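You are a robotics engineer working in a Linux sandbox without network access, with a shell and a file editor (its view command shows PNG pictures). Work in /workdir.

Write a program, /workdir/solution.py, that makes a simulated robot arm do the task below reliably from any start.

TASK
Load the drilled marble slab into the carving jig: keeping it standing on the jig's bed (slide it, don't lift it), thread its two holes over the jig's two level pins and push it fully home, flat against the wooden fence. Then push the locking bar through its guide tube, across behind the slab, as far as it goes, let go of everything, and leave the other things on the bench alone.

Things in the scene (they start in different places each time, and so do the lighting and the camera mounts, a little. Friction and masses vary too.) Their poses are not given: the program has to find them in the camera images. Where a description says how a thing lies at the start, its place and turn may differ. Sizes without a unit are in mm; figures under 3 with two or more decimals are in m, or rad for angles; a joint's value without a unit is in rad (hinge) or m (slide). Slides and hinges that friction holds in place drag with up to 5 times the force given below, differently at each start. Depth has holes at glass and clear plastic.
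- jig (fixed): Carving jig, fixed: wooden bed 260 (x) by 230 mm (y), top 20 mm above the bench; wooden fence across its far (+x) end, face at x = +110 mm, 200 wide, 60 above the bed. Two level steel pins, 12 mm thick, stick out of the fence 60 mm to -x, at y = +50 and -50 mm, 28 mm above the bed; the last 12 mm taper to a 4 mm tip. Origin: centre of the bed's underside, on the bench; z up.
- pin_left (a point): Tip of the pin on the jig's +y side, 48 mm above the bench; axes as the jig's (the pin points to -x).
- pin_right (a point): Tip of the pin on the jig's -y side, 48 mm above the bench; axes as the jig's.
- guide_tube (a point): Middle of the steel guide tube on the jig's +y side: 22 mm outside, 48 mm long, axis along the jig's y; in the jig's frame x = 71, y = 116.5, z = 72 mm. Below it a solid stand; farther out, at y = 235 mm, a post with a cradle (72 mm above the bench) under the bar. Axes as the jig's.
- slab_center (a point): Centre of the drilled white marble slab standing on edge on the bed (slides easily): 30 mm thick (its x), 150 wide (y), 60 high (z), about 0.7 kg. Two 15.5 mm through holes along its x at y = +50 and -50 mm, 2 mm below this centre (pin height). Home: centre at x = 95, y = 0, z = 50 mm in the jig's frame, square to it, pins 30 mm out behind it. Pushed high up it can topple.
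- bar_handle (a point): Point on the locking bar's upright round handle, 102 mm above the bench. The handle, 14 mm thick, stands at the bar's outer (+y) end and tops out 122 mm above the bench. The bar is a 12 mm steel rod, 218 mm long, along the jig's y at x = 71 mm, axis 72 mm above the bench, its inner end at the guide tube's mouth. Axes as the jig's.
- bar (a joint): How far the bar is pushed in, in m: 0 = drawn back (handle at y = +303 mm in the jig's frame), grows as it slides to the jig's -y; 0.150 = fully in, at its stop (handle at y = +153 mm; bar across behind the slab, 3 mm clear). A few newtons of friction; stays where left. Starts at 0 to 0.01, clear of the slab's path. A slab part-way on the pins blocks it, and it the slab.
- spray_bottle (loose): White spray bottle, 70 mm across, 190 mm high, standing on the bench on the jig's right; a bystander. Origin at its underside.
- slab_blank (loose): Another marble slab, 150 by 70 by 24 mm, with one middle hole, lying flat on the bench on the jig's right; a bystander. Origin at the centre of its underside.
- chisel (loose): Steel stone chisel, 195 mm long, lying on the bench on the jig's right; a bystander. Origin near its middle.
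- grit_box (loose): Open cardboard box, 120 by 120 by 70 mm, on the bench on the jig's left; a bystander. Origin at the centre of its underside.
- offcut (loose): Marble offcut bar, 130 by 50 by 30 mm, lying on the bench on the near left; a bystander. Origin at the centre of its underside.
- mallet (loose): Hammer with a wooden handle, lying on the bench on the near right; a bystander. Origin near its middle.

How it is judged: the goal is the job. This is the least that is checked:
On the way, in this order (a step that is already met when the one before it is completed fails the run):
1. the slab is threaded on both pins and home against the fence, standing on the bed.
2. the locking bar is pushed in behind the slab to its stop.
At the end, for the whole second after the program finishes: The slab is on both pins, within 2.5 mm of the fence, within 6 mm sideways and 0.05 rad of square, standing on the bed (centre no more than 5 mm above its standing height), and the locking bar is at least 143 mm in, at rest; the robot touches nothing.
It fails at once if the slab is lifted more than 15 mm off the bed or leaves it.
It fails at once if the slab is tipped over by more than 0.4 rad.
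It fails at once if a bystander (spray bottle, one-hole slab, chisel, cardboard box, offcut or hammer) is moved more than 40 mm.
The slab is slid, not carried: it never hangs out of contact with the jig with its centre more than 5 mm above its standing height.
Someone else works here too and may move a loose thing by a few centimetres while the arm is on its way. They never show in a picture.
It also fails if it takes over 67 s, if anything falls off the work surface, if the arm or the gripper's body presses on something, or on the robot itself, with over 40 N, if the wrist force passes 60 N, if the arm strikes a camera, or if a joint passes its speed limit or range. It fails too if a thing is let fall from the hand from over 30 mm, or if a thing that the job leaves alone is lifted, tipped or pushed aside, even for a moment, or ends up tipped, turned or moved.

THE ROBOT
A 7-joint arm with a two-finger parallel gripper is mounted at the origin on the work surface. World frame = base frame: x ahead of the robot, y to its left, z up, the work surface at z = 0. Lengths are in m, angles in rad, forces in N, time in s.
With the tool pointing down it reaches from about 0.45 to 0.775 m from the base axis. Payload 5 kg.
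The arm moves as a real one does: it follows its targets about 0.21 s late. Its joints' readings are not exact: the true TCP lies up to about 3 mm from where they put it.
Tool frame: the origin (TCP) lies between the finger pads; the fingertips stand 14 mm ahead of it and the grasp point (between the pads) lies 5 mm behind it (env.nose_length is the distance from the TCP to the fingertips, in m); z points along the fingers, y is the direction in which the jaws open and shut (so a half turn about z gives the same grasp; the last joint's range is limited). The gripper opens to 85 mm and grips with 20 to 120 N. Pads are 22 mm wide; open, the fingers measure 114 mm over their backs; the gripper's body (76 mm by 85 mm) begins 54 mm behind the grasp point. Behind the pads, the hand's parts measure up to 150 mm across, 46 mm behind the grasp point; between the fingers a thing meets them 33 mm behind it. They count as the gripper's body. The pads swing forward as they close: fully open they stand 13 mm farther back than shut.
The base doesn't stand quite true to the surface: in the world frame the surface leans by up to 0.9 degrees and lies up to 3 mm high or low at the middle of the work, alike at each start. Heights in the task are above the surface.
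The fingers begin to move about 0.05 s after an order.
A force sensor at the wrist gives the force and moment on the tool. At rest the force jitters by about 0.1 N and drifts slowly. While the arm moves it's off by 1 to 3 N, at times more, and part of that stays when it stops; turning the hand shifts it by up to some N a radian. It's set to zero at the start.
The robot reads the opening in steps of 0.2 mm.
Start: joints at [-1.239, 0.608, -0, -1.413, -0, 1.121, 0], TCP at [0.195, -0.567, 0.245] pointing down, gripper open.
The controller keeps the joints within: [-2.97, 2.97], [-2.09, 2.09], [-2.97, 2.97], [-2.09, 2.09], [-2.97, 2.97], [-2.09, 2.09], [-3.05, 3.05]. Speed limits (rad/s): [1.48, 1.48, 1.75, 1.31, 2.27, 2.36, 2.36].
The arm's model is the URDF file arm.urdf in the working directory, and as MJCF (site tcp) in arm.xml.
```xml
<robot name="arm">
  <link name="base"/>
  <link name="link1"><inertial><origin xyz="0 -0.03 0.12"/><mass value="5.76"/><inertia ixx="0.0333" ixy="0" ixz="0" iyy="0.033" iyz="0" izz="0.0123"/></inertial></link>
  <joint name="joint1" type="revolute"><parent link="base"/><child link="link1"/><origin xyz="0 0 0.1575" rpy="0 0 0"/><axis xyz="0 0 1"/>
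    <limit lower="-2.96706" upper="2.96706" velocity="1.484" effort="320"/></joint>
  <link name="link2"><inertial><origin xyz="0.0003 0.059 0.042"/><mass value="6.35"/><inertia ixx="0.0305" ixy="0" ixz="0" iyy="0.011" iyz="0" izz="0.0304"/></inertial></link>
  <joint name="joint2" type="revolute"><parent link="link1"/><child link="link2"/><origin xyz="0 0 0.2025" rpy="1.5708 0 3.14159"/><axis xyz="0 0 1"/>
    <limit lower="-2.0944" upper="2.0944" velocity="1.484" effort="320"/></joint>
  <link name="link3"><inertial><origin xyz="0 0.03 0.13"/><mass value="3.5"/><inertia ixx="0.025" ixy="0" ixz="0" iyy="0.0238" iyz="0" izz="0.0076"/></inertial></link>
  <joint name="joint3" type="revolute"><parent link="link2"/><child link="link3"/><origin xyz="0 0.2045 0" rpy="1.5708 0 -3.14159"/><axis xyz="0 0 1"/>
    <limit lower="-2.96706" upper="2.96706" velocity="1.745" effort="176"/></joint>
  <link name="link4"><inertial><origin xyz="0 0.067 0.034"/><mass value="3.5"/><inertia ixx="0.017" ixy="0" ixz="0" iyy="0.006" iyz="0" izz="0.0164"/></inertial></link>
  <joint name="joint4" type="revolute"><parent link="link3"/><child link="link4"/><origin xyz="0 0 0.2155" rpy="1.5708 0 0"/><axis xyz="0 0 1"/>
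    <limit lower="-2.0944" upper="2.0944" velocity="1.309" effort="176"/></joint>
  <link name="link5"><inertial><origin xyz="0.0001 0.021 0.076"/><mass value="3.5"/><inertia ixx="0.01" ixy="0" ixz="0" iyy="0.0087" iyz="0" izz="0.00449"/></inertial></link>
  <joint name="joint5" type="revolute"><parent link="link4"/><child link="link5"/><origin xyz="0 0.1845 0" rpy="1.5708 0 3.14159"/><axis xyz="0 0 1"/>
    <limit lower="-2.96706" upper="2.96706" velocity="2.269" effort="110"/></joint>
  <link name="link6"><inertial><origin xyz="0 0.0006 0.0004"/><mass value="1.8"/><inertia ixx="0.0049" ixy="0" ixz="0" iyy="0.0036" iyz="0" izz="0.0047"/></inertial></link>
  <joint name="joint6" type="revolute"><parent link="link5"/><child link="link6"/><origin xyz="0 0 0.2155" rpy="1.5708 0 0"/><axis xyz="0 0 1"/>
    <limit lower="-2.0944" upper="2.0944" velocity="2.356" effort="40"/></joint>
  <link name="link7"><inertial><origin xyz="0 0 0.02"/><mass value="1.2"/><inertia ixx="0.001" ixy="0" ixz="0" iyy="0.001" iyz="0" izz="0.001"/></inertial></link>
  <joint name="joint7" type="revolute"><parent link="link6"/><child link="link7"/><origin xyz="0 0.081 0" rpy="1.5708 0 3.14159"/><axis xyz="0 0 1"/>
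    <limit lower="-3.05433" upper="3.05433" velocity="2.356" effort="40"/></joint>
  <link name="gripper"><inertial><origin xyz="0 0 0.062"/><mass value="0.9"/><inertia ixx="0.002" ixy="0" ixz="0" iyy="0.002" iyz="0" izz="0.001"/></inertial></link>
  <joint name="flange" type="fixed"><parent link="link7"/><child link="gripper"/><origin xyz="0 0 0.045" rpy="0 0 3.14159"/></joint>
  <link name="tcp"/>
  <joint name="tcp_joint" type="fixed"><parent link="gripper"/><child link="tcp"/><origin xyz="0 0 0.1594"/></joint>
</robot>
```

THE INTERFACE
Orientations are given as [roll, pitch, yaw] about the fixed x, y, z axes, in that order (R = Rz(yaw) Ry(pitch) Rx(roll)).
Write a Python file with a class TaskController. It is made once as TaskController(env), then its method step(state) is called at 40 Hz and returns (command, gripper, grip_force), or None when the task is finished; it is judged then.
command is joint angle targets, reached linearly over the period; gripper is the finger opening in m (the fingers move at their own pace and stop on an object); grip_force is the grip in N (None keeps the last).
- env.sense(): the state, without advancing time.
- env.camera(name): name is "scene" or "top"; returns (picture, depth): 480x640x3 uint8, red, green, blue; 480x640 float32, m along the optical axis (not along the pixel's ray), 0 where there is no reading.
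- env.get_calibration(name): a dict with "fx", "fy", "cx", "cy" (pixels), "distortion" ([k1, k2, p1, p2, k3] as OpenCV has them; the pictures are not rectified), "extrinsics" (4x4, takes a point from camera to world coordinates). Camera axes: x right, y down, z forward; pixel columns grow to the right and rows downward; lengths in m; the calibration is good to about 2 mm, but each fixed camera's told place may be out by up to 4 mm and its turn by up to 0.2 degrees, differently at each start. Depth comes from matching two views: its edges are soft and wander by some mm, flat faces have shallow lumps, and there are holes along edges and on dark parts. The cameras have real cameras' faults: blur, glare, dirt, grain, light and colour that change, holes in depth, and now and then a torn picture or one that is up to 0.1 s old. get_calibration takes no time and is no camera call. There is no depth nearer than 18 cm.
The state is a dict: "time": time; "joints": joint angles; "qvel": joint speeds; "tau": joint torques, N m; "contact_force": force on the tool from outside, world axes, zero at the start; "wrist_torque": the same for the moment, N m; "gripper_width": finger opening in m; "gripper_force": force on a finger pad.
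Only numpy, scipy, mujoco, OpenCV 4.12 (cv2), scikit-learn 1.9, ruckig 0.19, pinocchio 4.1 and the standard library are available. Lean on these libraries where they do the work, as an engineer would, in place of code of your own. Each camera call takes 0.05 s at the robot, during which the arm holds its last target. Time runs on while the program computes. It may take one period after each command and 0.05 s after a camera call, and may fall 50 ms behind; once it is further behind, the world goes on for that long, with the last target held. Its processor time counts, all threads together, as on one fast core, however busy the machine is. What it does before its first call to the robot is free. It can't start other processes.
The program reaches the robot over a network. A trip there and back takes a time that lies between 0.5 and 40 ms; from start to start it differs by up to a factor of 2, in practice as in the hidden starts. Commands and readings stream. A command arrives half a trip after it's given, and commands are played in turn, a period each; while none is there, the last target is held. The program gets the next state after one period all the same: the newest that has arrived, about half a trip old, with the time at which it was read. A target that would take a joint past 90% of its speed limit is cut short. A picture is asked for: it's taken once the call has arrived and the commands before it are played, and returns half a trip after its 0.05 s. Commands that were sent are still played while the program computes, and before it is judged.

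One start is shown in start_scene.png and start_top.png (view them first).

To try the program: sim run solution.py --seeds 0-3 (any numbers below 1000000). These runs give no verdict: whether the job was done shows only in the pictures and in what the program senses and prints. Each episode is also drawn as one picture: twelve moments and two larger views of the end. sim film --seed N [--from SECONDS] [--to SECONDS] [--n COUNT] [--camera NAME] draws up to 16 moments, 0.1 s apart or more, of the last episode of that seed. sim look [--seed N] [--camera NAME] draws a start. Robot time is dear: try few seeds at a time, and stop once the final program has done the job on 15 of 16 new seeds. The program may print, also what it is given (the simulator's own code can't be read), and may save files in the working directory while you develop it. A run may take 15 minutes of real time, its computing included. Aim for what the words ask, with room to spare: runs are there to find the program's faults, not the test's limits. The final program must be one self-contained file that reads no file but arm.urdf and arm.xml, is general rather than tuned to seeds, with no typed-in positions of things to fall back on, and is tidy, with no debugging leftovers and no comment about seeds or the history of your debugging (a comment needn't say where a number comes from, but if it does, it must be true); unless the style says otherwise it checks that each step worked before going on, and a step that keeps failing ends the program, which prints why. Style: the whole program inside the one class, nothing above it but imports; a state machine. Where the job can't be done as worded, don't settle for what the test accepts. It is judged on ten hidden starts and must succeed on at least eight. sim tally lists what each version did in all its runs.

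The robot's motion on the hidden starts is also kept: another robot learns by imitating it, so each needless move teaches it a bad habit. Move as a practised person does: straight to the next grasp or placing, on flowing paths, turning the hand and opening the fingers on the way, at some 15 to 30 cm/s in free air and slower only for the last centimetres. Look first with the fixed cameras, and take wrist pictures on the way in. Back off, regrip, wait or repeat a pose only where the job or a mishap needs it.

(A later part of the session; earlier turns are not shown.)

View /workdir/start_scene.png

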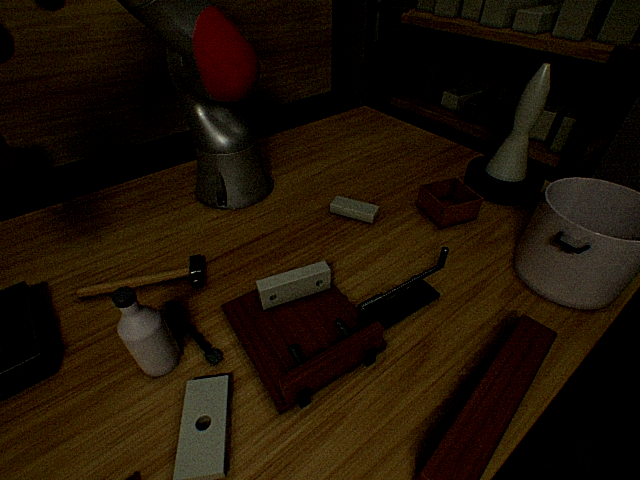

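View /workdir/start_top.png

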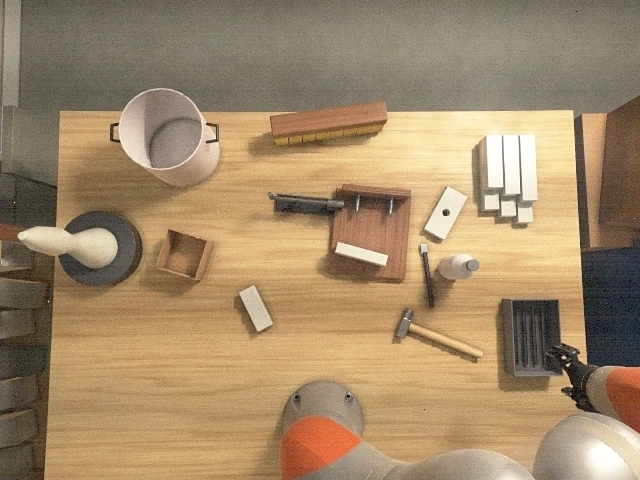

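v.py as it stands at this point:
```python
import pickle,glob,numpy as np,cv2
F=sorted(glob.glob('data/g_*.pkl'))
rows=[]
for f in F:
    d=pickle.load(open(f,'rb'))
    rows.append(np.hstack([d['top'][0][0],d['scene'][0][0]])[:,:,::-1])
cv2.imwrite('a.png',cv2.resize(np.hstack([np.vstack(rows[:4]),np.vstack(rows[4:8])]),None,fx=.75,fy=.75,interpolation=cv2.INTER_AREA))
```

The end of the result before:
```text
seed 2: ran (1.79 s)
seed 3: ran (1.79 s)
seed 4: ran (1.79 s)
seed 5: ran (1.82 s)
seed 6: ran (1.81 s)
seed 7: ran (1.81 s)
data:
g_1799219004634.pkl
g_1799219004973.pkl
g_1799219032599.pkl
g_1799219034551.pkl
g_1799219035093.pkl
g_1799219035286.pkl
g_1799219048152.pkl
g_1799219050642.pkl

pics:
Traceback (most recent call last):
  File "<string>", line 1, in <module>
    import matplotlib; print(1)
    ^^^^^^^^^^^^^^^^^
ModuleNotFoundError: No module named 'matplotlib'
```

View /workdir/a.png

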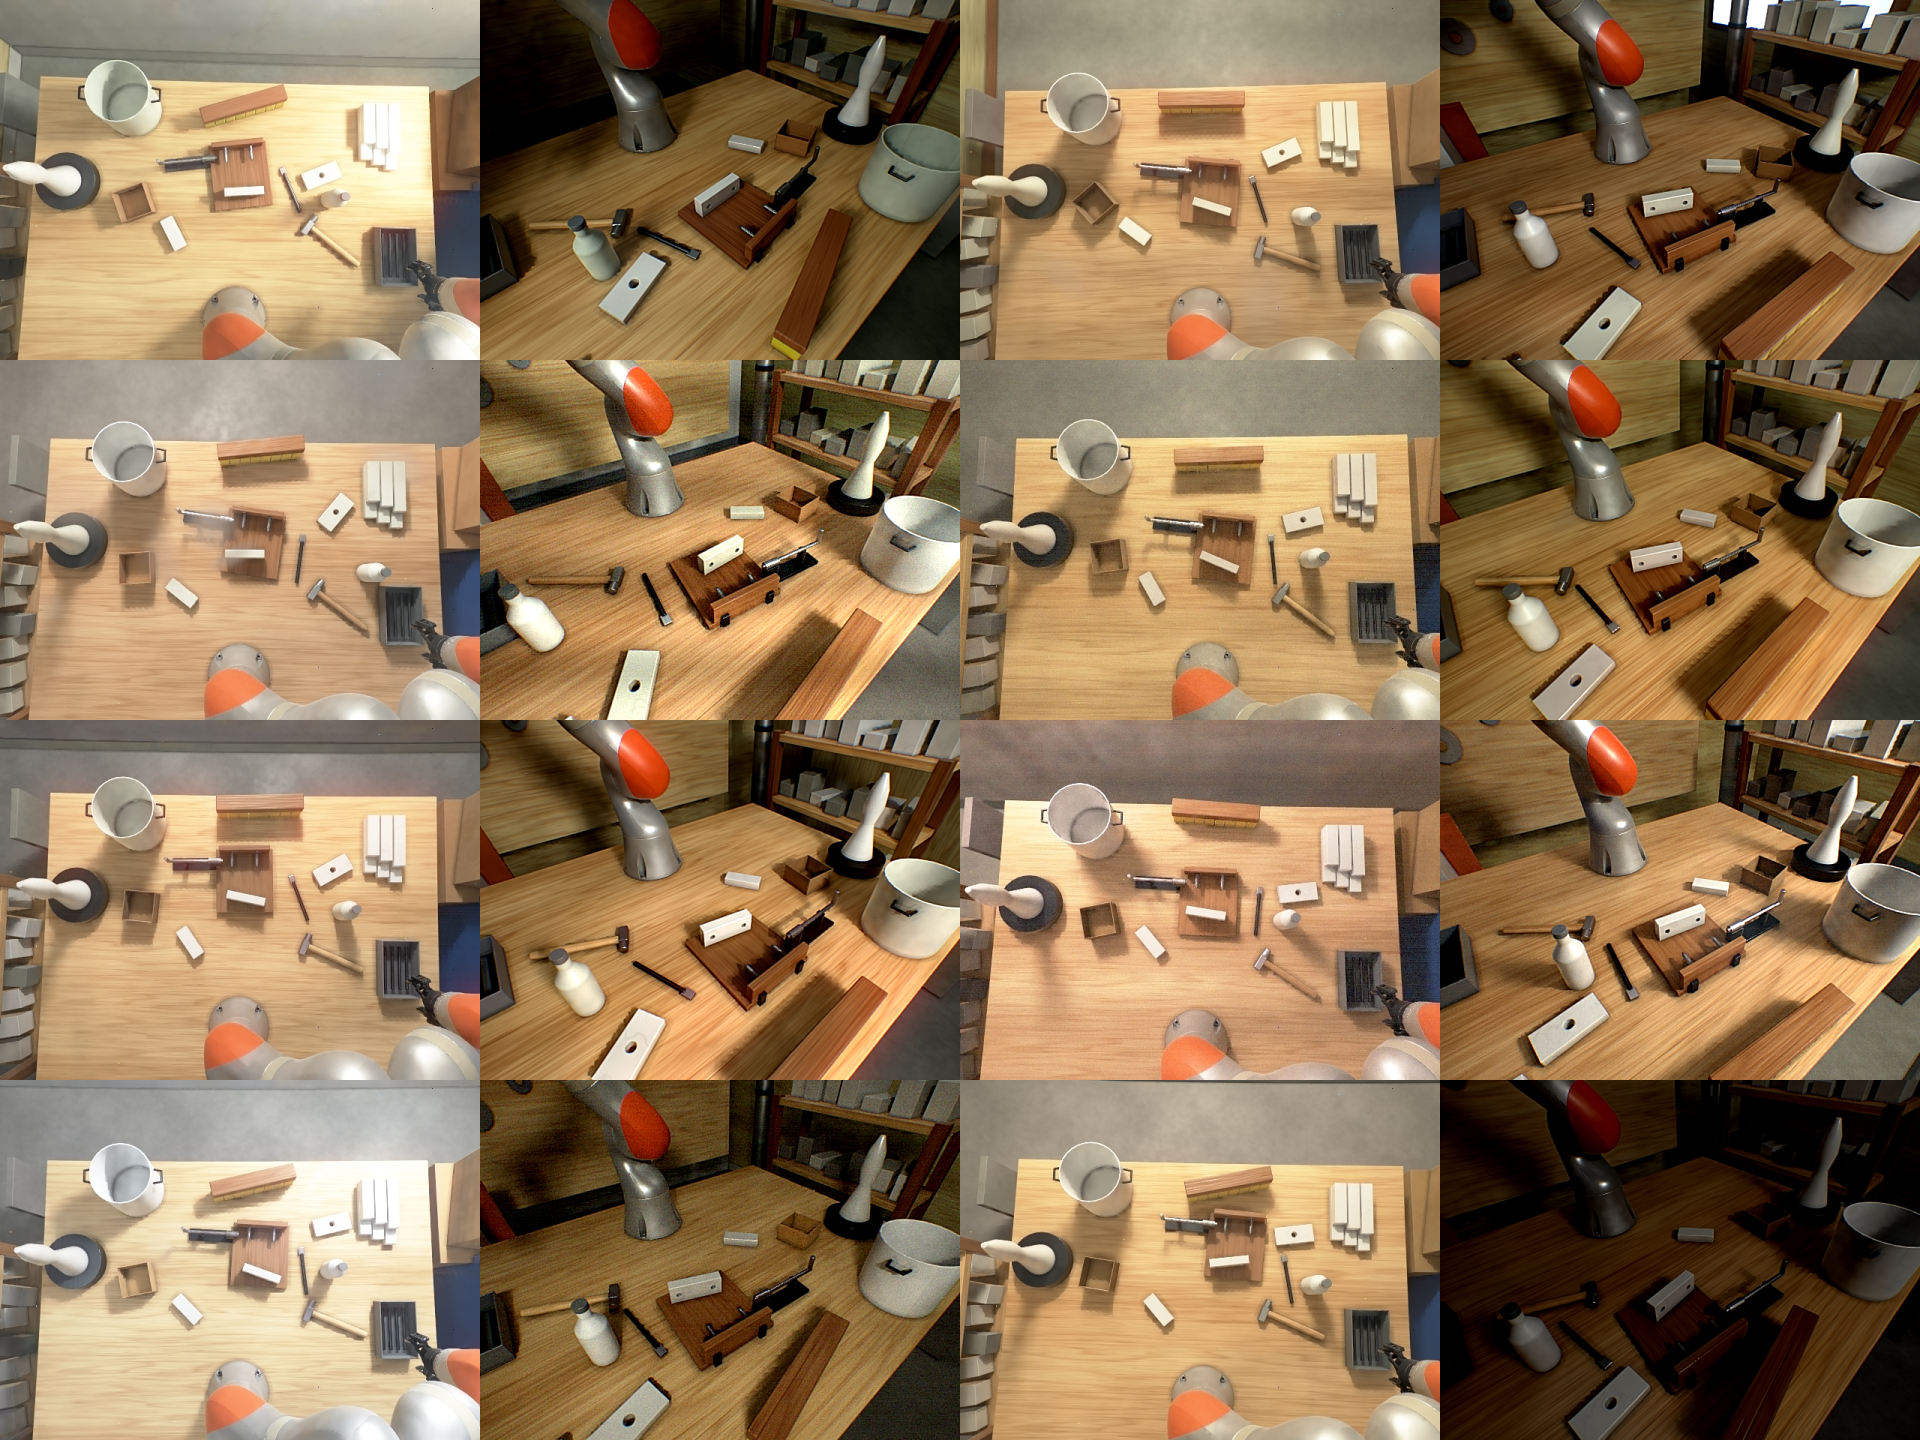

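```bash
cd /workdir; cat > u.py <<'E'
import pickle,glob,numpy as np,cv2
F=sorted(glob.glob('data/g_*.pkl'))
def load(i): return pickle.load(open(F[i],'rb'))
def rays(c):
    u,v=np.meshgrid(np.arange(640.),np.arange(480.))
    K=np.array([[c['fx'],0,c['cx']],[0,c['fy'],c['cy']],[0,0,1]])
    n=cv2.undistortPoints(np.stack([u,v],-1).reshape(-1,1,2),K,np.array(c['distortion'])).reshape(480,640,2)
    return np.dstack([n,np.ones((480,640))])
def cloud(c,dep):
    T=c['extrinsics']; return (rays(c)*dep[...,None])@T[:3,:3].T+T[:3,3]
def proj(c,P):
    T=c['extrinsics']; p=(np.asarray(P)-T[:3,3])@T[:3,:3]; n=p[...,:2]/p[...,2:]
    n=n*(1+c['distortion'][0]*(n**2).sum(-1,keepdims=True)); return n*[c['fx'],c['fy']]+[c['cx'],c['cy']]
E
cat > v.py <<'E'
from u import *
rows=[]
for i in (0,1,7):
    d=load(i); r=[]
    for n in ('top','scene'):
        c=d[n+'_cal']; im=np.mean([x[0] for x in d[n]],0); dep=d[n][0][1]
        P=cloud(c,dep); h=cv2.applyColorMap(np.clip((P[...,2]+.02)/.14*255,0,255).astype(np.uint8),cv2.COLORMAP_TURBO); h[dep==0]=0
        u,v=proj(c,[.62,.0,.04]).astype(int); w=100 if n=='top' else 140
        sl=np.s_[v-w*3//4:v+w*3//4,u-w:u+w]
        a=im[sl][:,:,::-1]; a=(a/np.percentile(a,99.5)).clip(0,1)**(1 if n=='top' else .6)*255
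        r+=[cv2.resize(a.astype(np.uint8),(500,375),interpolation=cv2.INTER_CUBIC),cv2.resize(h[sl],(500,375),interpolation=cv2.INTER_NEAREST)]
        D=np.array([x[1] for x in d[n]])[(slice(None),)+sl]; ok=(D>0).all(0); print(n,np.median(D.std(0)[ok]),ok.mean())
    rows.append(np.hstack(r))
cv2.imwrite('a.png',np.vstack(rows))
E
python3 v.py
```

View /workdir/a.png

```text
top 0.0024531516 0.9018
scene 0.0014254712 0.908078231292517
top 0.0024726775 0.9503
scene 0.0014799241 0.9233843537414966
top 0.0025092042 0.9381333333333334
scene 0.0014780049 0.7105442176870749
```

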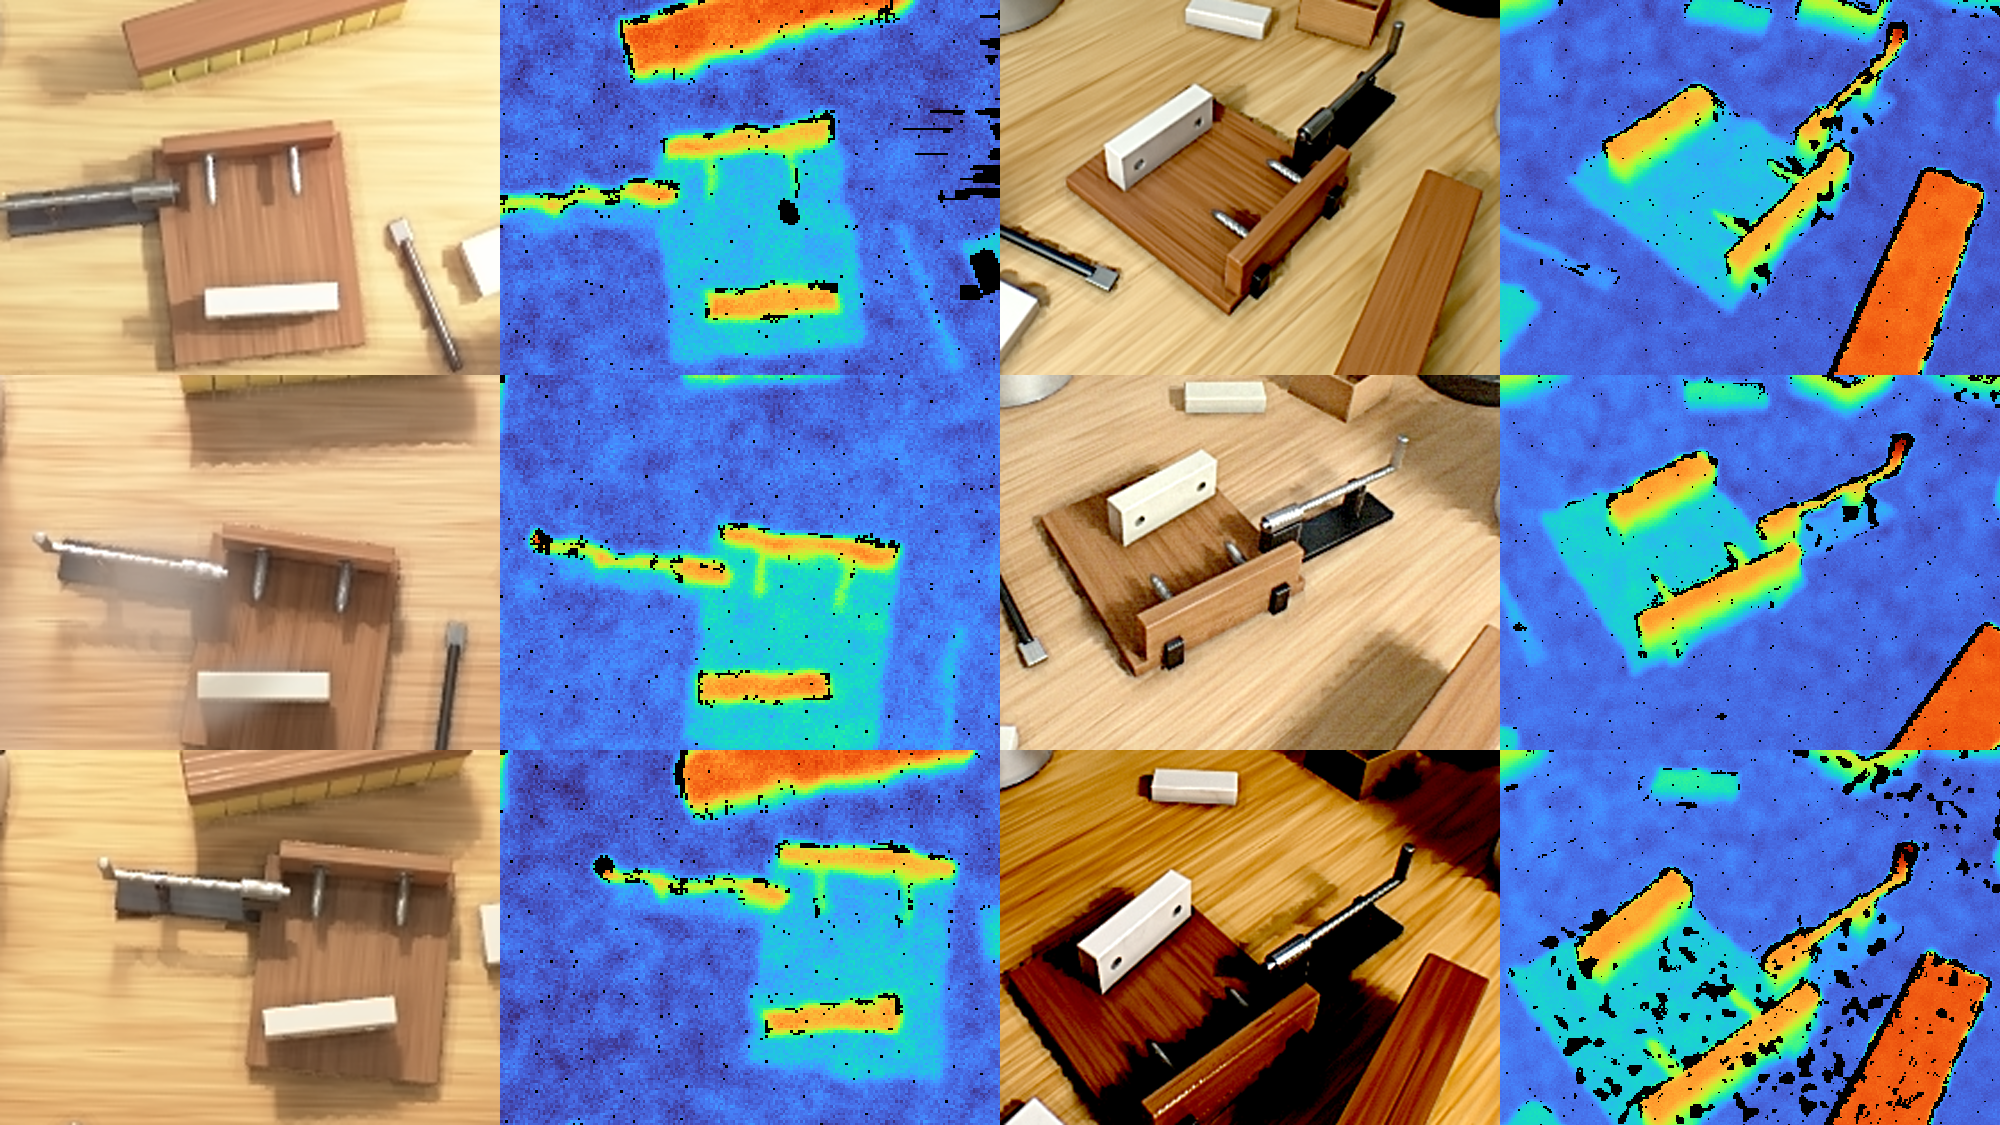

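```bash
cd /workdir; cat > p1.py <<'E'
from u import *
import time
from scipy.optimize import least_squares
from scipy.spatial.transform import Rotation as Ro
def plane(P):
    P=P[::4,::4].reshape(-1,3); P=P[(np.abs(P[:,2])<.025)&(P[:,0]>.25)&(P[:,0]<.85)&(np.abs(P[:,1])<.45)]
    A=np.c_[P[:,:2],np.ones(len(P))]; k=np.ones(len(P),bool)
    for tol in (.012,.008,.005,.005,.005):
        c=np.linalg.lstsq(A[k],P[k,2],rcond=None)[0]; k=np.abs(A@c-P[:,2])<tol
    return c,np.std((A@c-P[:,2])[k])
def frame(c):
    T=np.eye(4); T[:3,:3]=Ro.from_rotvec([c[1],-c[0],0]).as_matrix(); T[2,3]=c[2]; return T
def pl(p):
    T=np.eye(4); T[:3,:3]=Ro.from_rotvec([0,0,p[2]]).as_matrix(); T[:2,3]=p[:2]; return T
def ap(T,P): return P@T[:3,:3].T+T[:3,3]
def coarse(P):
    g=.004; x0,y0=.2,-.6; n=(220,300)
    i=((P[:,:2]-[x0,y0])/g).round().astype(int); k=((i>=0)&(i<n)).all(1); i=i[k]; h=P[k,2]
    f=i[:,0]*n[1]+i[:,1]; cnt=np.bincount(f,minlength=n[0]*n[1]).clip(1)
    bed=(np.bincount(f,(h>.011)&(h<.095),n[0]*n[1])/cnt).reshape(n).astype('f')
    hi=(np.bincount(f,(h>.05)&(h<.095),n[0]*n[1])/cnt).reshape(n).astype('f')
    best=(-1e9,)
    a,b=np.meshgrid(np.arange(-45,46)*g,np.arange(-45,81)*g,indexing='ij')
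    for yaw in np.arange(-.6,.6,.025):
        x=a*np.cos(yaw)+b*np.sin(yaw); y=-a*np.sin(yaw)+b*np.cos(yaw)
        box=lambda xa,xb,ya,yb:((x>xa)&(x<xb)&(y>ya)&(y<yb)).astype('f')
        t1=2*box(-.13,.13,-.115,.115)-box(-.15,.15,-.135,.135)
        t2=3*(box(.11,.126,-.1,.1)+box(.063,.079,.093,.3))-box(.09,.145,-.12,.12)-box(.045,.097,.12,.3)
        s=cv2.matchTemplate(bed,t1,cv2.TM_CCORR)+cv2.matchTemplate(hi,t2,cv2.TM_CCORR)
        _,m,_,(c,r)=cv2.minMaxLoc(s)
        if m>best[0]: best=(m,x0+(r+45)*g,y0+(c+45)*g,yaw)
    return best
if __name__=='__main__':
  rows=[]
  for i in range(8):
    d=load(i); r=[]
    for n in ('top','scene'):
        c=d[n+'_cal']; D=np.array([x[1] for x in d[n]]); dep=D.sum(0)/(D>0).sum(0).clip(1); im=np.mean([x[0] for x in d[n]],0).astype('f')
        P=cloud(c,dep); co,sd=plane(P); B=frame(co)
        Q=ap(np.linalg.inv(B),P[dep>0]); t=time.time(); b=coarse(Q)
        print(i,n,co.round(4),round(co@[.6,0,1],4),round(sd,4),np.round(b,3),round(time.time()-t,2))
        if n=='top':
            J=B@pl(b[1:]); q=ap(np.linalg.inv(J),P[dep>0]); 
            k=(q[:,2]>.05)&(q[:,2]<.4)&(np.hypot(q[:,0]-.071,q[:,1]-.32)<.3)&(np.hypot(q[:,0]-.071,np.maximum(q[:,1]-.3,0))>.03)&(q[:,1]>.25)
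            dd=np.hypot(q[k,0]-.071,q[k,1]-.32); j=np.argsort(dd)[5]; print('   nearest obstacle',q[k][j].round(3),q[k,2].max().round(3),'handle r',np.hypot(*ap(J,np.array([.071,.32,0]))[:2]).round(3))
        if i<4:
          for z in (.02,.08):
            X,Y=np.meshgrid(np.arange(.16,-.16,-.0007),np.arange(.16,-.16,-.0007),indexing='ij')
            uv=proj(c,ap(B@pl(b[1:]),np.dstack([X,Y,X*0+z]))).astype('f')
            o=cv2.remap(im,uv[...,0],uv[...,1],cv2.INTER_CUBIC); r.append((o/np.percentile(o,99.5)).clip(0,1)[...,::-1]**(1 if n=='top' else .6)*255)
    if r: rows.append(np.hstack(r))
  cv2.imwrite('a.png',np.vstack(rows))
E
python3 p1.py
```

View /workdir/a.png

```text
0 top [-0.0051 -0.0009 -0.0002] -0.0032 0.0022 [ 3.830898e+03  5.560000e-01 -8.000000e-03  1.250000e-01] 0.31
   nearest obstacle [0.209 0.347 0.164] 0.182 handle r 0.667
0 scene [-0.0033 -0.0032 -0.002 ] -0.004 0.0014 [ 3.264906e+03  5.600000e-01 -1.200000e-02  1.250000e-01] 0.28
1 top [-0.0074 -0.0047  0.0045] 0.0 0.0022 [ 3.90304e+03  5.24000e-01 -4.80000e-02 -1.50000e-01] 0.27
   nearest obstacle [0.148 0.427 0.18 ] 0.18 handle r 0.692
1 scene [-0.0067 -0.0019  0.0022] -0.0018 0.0014 [ 3.065034e+03  5.240000e-01 -4.800000e-02 -1.250000e-01] 0.3
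2 top [-0.0062 -0.0073  0.0059] 0.0022 0.0022 [ 3.890181e+03  5.920000e-01 -1.600000e-02  2.500000e-02] 0.26
   nearest obstacle [0.146 0.367 0.163] 0.185 handle r 0.723
2 scene [-0.0049 -0.0056 -0.    ] -0.0029 0.0015 [ 3.332303e+03  5.920000e-01 -1.200000e-02  2.500000e-02] 0.19
3 top [-0.0051 -0.0043 -0.0061] -0.0092 0.0022 [ 3.871424e+03  5.480000e-01 -8.800000e-02 -7.500000e-02] 0.22
   nearest obstacle [0.158 0.443 0.125] 0.182 handle r 0.681
3 scene [-0.0074 -0.0066  0.0037] -0.0008 0.0015 [ 3.327693e+03  5.480000e-01 -8.800000e-02 -5.000000e-02] 0.28
4 top [-0.0049 -0.0027  0.0009] -0.0021 0.0023 [ 3.934507e+03  5.000000e-01 -5.200000e-02 -1.250000e-01] 0.27
   nearest obstacle [0.18  0.427 0.064] 0.178 handle r 0.662
4 scene [-0.0083 -0.0051  0.0047] -0.0003 0.0014 [ 2.982672e+03  5.000000e-01 -4.800000e-02 -1.250000e-01] 0.24
5 top [-0.0053 -0.0032  0.0076] 0.0044 0.0021 [ 3.948837e+03  4.920000e-01 -6.800000e-02 -1.250000e-01] 0.24
   nearest obstacle [0.187 0.442 0.137] 0.182 handle r 0.649
5 scene [-0.0066 -0.002   0.0018] -0.0021 0.0014 [ 3.058859e+03  4.880000e-01 -6.400000e-02 -1.000000e-01] 0.24
6 top [-0.004  -0.0059 -0.0025] -0.005 0.0021 [ 3.907765e+03  5.400000e-01 -4.000000e-02 -2.500000e-02] 0.24
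   nearest obstacle [0.174 0.405 0.164] 0.181 handle r 0.679
6 scene [-0.0047 -0.0039  0.004 ] 0.0011 0.0014 [ 3.100716e+03  5.360000e-01 -4.000000e-02 -2.500000e-02] 0.29
7 top [-0.0023 -0.0055 -0.0024] -0.0038 0.0022 [ 3.813323e+03  5.960000e-01 -1.200000e-01 -7.500000e-02] 0.22
   nearest obstacle [0.138 0.451 0.068] 0.183 handle r 0.717
7 scene [-0.0069 -0.0041  0.0031] -0.001 0.0015 [ 3.468053e+03  5.960000e-01 -1.160000e-01 -7.500000e-02] 0.26
[ WARN:0@10.097] global loadsave.cpp:1063 imwrite_ Unsupported depth image for selected encoder is fallbacked to CV_8U.
```

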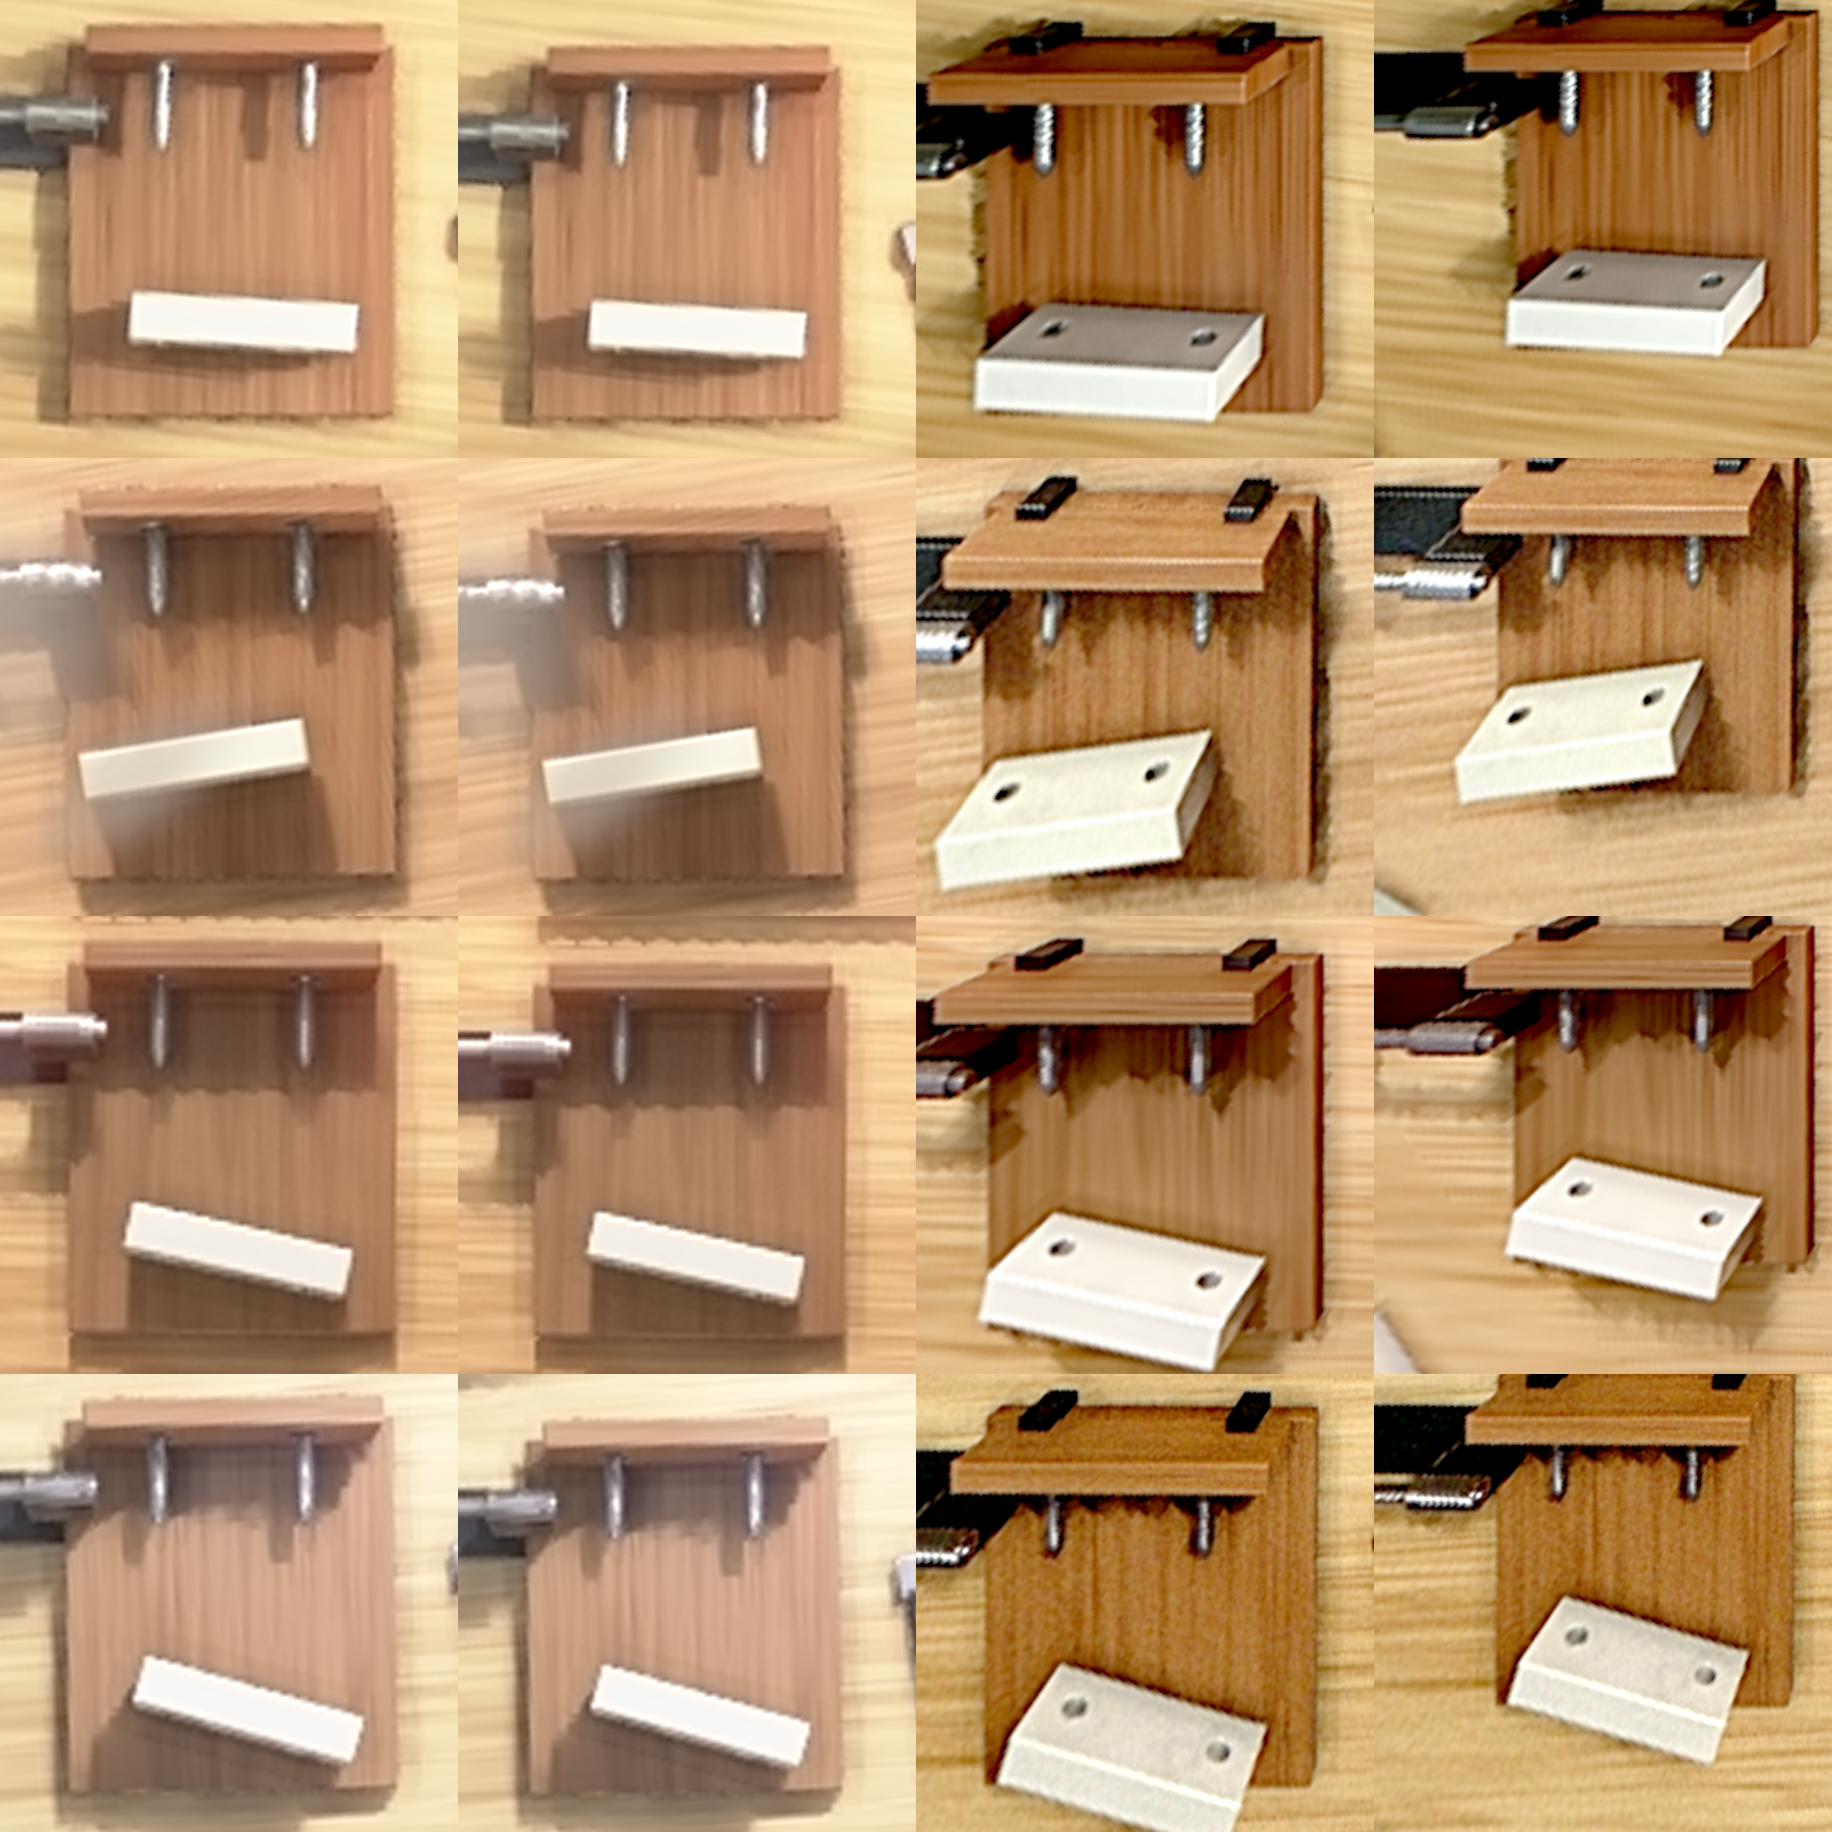

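```bash
cd /workdir; cat > p2.py <<'E'
from p1 import *
import itertools
BED=np.array([[-.13,-.115,0],[.13,.115,.02]]); FENCE=np.array([[.11,-.1,.02],[.13,.1,.08]]); SLAB=np.array([[-.015,-.075,.02],[.015,.075,.08]])
STAND=np.array([[.05,.09,0],[.092,.26,.083]])
def outline(box,eye,step=.012):
    out=[]
    for a in range(3):
        b,c=(a+1)%3,(a+2)%3
        for i,j in itertools.product((0,1),(0,1)):
            fb=(eye[b]-box[i,b])*(2*i-1)>0; fc=(eye[c]-box[j,c])*(2*j-1)>0
            if fb==fc: continue
            L=box[1,a]-box[0,a]; n=max(1,int((L-.008)/step))
            for s in (np.arange(n)+.5)/n:
                p=np.zeros(3); p[a]=box[0,a]+.004+s*(L-.008); p[b]=box[i,b]; p[c]=box[j,c]
                o=np.zeros(3); o[b]=2*i-1; o[c]=2*j-1
                if fb: o[c]*=1; o[b]=0
                else: o[c]=0
                out.append((p,np.eye(3)[a],o))
    return np.array(out)
def rod(a,b,r,eye,step=.012):
    a,b=np.array(a),np.array(b); L=np.linalg.norm(b-a); t=(b-a)/L; n=max(1,int(L/step)); out=[]
    for s in (np.arange(n)+.5)/n:
        p=a+s*(b-a); o=np.cross(t,eye-p); o/=np.linalg.norm(o)
        out+=[(p+r*o,t,o),(p-r*o,t,-o)]
    return np.array(out)
def hits(P,eye,box,m=0):
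    d=P-eye; t=(np.array([box[0]-m,box[1]+m])[:,None]-eye)/d
    return t.min(0).max(1)<t.max(0).min(1)
def fit(c,B,pose,S,img,sign,Rs=(3,2,1.5),dbg=None):
    pose=np.array(pose,float); P,T,O=S[:,0],S[:,1],S[:,2]
    for R in Rs:
        W=B@pl(pose); uv=proj(c,ap(W,P)); t=proj(c,ap(W,P+.005*T))-uv
        n=t[:,::-1]*[1,-1]/np.linalg.norm(t,axis=1,keepdims=True); n*=np.sign(((proj(c,ap(W,P+.002*O))-uv)*n).sum(1))[:,None]
        off=np.arange(-R-.75,R+.8,.25); al=np.linspace(-1,1,5)
        g=(uv[:,None,None]+off[None,:,None,None]*n[:,None,None]+al[None,None,:,None]*t[:,None,None]).astype('f').reshape(len(P),-1,2)
        pr=cv2.remap(img,g[...,0],g[...,1],cv2.INTER_CUBIC).reshape(len(P),len(off),5).mean(2)
        dv=(pr[:,6:]-pr[:,:-6])*sign[:,None]; o=off[3:-3]; k=dv.argmax(1); r=np.arange(len(P)); kk=k.clip(1,len(o)-2)
        a,b,e=dv[r,kk-1],dv[r,kk],dv[r,kk+1]; sh=o[kk]+.125*(a-e)/np.minimum(a-2*b+e,-1e-9)
        w0=(k==kk)*np.clip(b/np.median(dv.max(1)),0,1)**2; sh=sh*(k==kk)
        J=np.stack([((proj(c,ap(B@pl(pose+1e-4*e),P))-uv)*n).sum(1)/1e-4 for e in np.eye(3)],1)
        x=np.zeros(3); w=w0
        for _ in range(8):
            x=np.linalg.solve(J.T@(w[:,None]*J),J.T@(w*sh)); res=sh-J@x; w=w0/(1+(res/.5)**2)
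        pose+=x
    if dbg is not None: dbg+=[(uv+n*sh[:,None],uv+n*(J@x)[:,None],w)]
    return pose,w.mean(),np.sqrt((w*res**2).sum()/w.sum())
def slabc(q):
    k=(q[:,2]>.068)&(q[:,2]<.092)&(q[:,0]>-.15)&(q[:,0]<.035)&(np.abs(q[:,1])<.14); p=q[k,:2]
    m=np.median(p,0); 
    for _ in range(3):
        w,v=np.linalg.eigh(np.cov(p.T)); ax=v[:,0]*np.sign(v[0,0]); p=p[np.abs((p-m)@ax)<.025]; m=p.mean(0)
    ay=np.array([-ax[1],ax[0]]); 
    return np.r_[ax*np.percentile(p@ax,[3,97]).mean()+ay*np.percentile(p@ay,[1,99]).mean(),np.arctan2(ax[1],ax[0])]
if __name__=='__main__':
  rows=[]; df=[]
  for i in range(8):
    d=load(i); r=[]; res=[]; Js=[]
    for n in ('top','scene'):
        c=d[n+'_cal']; D=np.array([x[1] for x in d[n]]); dep=D.sum(0)/(D>0).sum(0).clip(1); im=np.mean([x[0] for x in d[n]],0).astype('f')
        P=cloud(c,dep); co,sd=plane(P); B=frame(co)
        Q=ap(np.linalg.inv(B),P[dep>0]); b=coarse(Q)[1:]; J=B@pl(b); eye=ap(np.linalg.inv(J),c['extrinsics'][:3,3])
        s1=outline(BED,eye); s1=s1[~hits(s1[:,0],eye,FENCE,.002)&~hits(s1[:,0],eye,STAND,.004)]
        s2=outline(FENCE,eye); s2=s2[~hits(s2[:,0],eye,BED,.002)&~hits(s2[:,0],eye,STAND,.004)]
        s3=np.vstack([rod((.062,y,.048),(.105,y,.048),.006,eye,.007) for y in (-.05,.05)]); s3=s3[~hits(s3[:,0],eye,np.array([[.11,-.1,.06],[.13,.1,.08]]),.002)]
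        S=np.vstack([s1,s2,s3]); sign=np.r_[np.ones(len(s1)+len(s2)),-np.ones(len(s3))]
        e=.03*im.mean()+1
        red=np.log((im[...,1]+e)/(im[...,0]+e)); dbg=[]
        jp,q1,r1=fit(c,B,b,S,red,sign,dbg=dbg); J=B@pl(jp)
        q=ap(np.linalg.inv(J),P[dep>0]); s0=slabc(q); eye=ap(np.linalg.inv(J@pl(s0)),c['extrinsics'][:3,3]); S=outline(SLAB,eye,.008)
        sp,q2,r2=fit(c,J,s0,S,im[...,2].copy(),-np.ones(len(S)),dbg=dbg); res.append(sp); Js.append(np.r_[J[:2,3],jp[2]])
        print(i,n,'jig',((jp-b)*1e3).round(1),round(q1,2),round(r1,2),'slab',(sp*1e3).round(1),((sp-s0)*1e3).round(1),round(q2,2),round(r2,2))
        if i in(0,1,7):
            u,v=proj(c,J[:3,3]+[0,0,.03]).astype(int); w=62 if n=='top' else 95; z=480/w/2
            for src in (im[...,::-1],np.dstack([red]*3)):
                a=src[v-w:v+w,u-w:u+w]; lo,hi=np.percentile(a,[.5,99.5]); a=cv2.resize(((a-lo)/(hi-lo)).clip(0,1)*255,(480,480),interpolation=cv2.INTER_CUBIC).clip(0,255).astype(np.uint8)
                for m,mo,ww in dbg:
                    for p,p2,x in zip(m,mo,ww):
                        cv2.circle(a,tuple(((p2-[u-w,v-w]+.5)*z-.5).round().astype(int).tolist()),1,(255,0,0),-1)
                        cv2.circle(a,tuple(((p-[u-w,v-w]+.5)*z-.5).round().astype(int).tolist()),1,(0,255,0) if x>.3 else (0,0,255),-1)
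                r.append(a)
    df.append(np.r_[res[0]-res[1],Js[0]-Js[1]])
    if r: rows.append(np.hstack(r))
  print((np.array(df)*1e3).round(1))
  cv2.imwrite('a.png',np.vstack(rows))
E
python3 p2.py
```

View /workdir/a.png

```text
0 top jig [-2.4 -1.2 -3.8] 0.55 0.3 slab [-65.6  -6.5 -54.6] [  1.8   1.4 -33.1] 0.58 0.37
0 scene jig [-3.8 -1.  -0.8] 0.39 0.35 slab [-65.1  -7.  -54.7] [ 1.   0.3 13.4] 0.56 0.19
1 top jig [-5.7 -2.2 27.2] 0.54 0.29 slab [-47.9  29.2 155.4] [  2.7   0.9 -15.1] 0.43 0.42
1 scene jig [-4.1 -0.6 -8.3] 0.44 0.3 slab [-52.5  27.9 141.4] [ -0.9   2.9 -14.1] 0.7 0.16
2 top jig [-3.5 -2.2 -3.3] 0.59 0.28 slab [ -72.9   -4.7 -223.4] [ 0.6 -1.6  3.5] 0.49 0.43
2 scene jig [-2.9 -2.2 -2.9] 0.36 0.35 slab [ -75.1   -5.6 -216.2] [  0.    1.2 -10.2] 0.65 0.26
3 top jig [-1.1 -1.4 15.8] 0.53 0.32 slab [ -76.3   -6.7 -295.3] [ 0.7 -2.1  4.5] 0.57 0.38
3 scene jig [-1.8 -1.7 -4.4] 0.42 0.37 slab [ -76.6   -7.1 -296.1] [-0.3  0.5 -4.5] 0.63 0.35
4 top jig [-3.3  1.4 11.4] 0.58 0.29 slab [ -54.8   -7.4 -215.7] [ 0.8 -1.6  2.8] 0.82 0.16
4 scene jig [-2.6 -2.5 11.1] 0.4 0.32 slab [ -58.1   -6.7 -210. ] [-0.4  1.8  4.6] 0.65 0.3
5 top jig [-4.9  2.9 11.4] 0.62 0.27 slab [ -55.3   14.4 -289. ] [  2.8  -1.8 -28.9] 0.75 0.26
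5 scene jig [-4.2 -1.  -9.1] 0.35 0.33 slab [ -58.9   16.  -290.5] [-0.1  1.4 13.1] 0.75 0.23
6 top jig [-5.4 -0.4  3.5] 0.46 0.4 slab [ -41.6   10.7 -126.7] [  2.6   2.1 -37.1] 0.49 0.32
6 scene jig [-0.4  0.5 -7.2] 0.43 0.37 slab [ -44.7    7.9 -109.7] [-0.1  2.1 -4. ] 0.62 0.3
7 top jig [3.5 0.2 1. ] 0.47 0.33 slab [-73.5  24.7 206.6] [ 0.9  4.7 34.4] 0.52 0.19
7 scene jig [-2.5  3.  -0.6] 0.27 0.38 slab [-67.4  19.9 198.9] [ 1.7 -0.4 -8.6] 0.5 0.39
[[ -0.5   0.5   0.1  -2.6   3.9  -3. ]
 [  4.6   1.3  14.   -1.7  -1.6  10.5]
 [  2.2   0.9  -7.2  -0.6  -4.   -0.4]
 [  0.3   0.4   0.8   0.7   0.3  -4.8]
 [  3.3  -0.7  -5.7  -0.6  -0.    0.3]
 [  3.6  -1.5   1.5   3.3  -0.1  -4.6]
 [  3.1   2.8 -17.   -1.1  -0.8  10.7]
 [ -6.1   4.8   7.7   6.   -6.8   1.7]]
```

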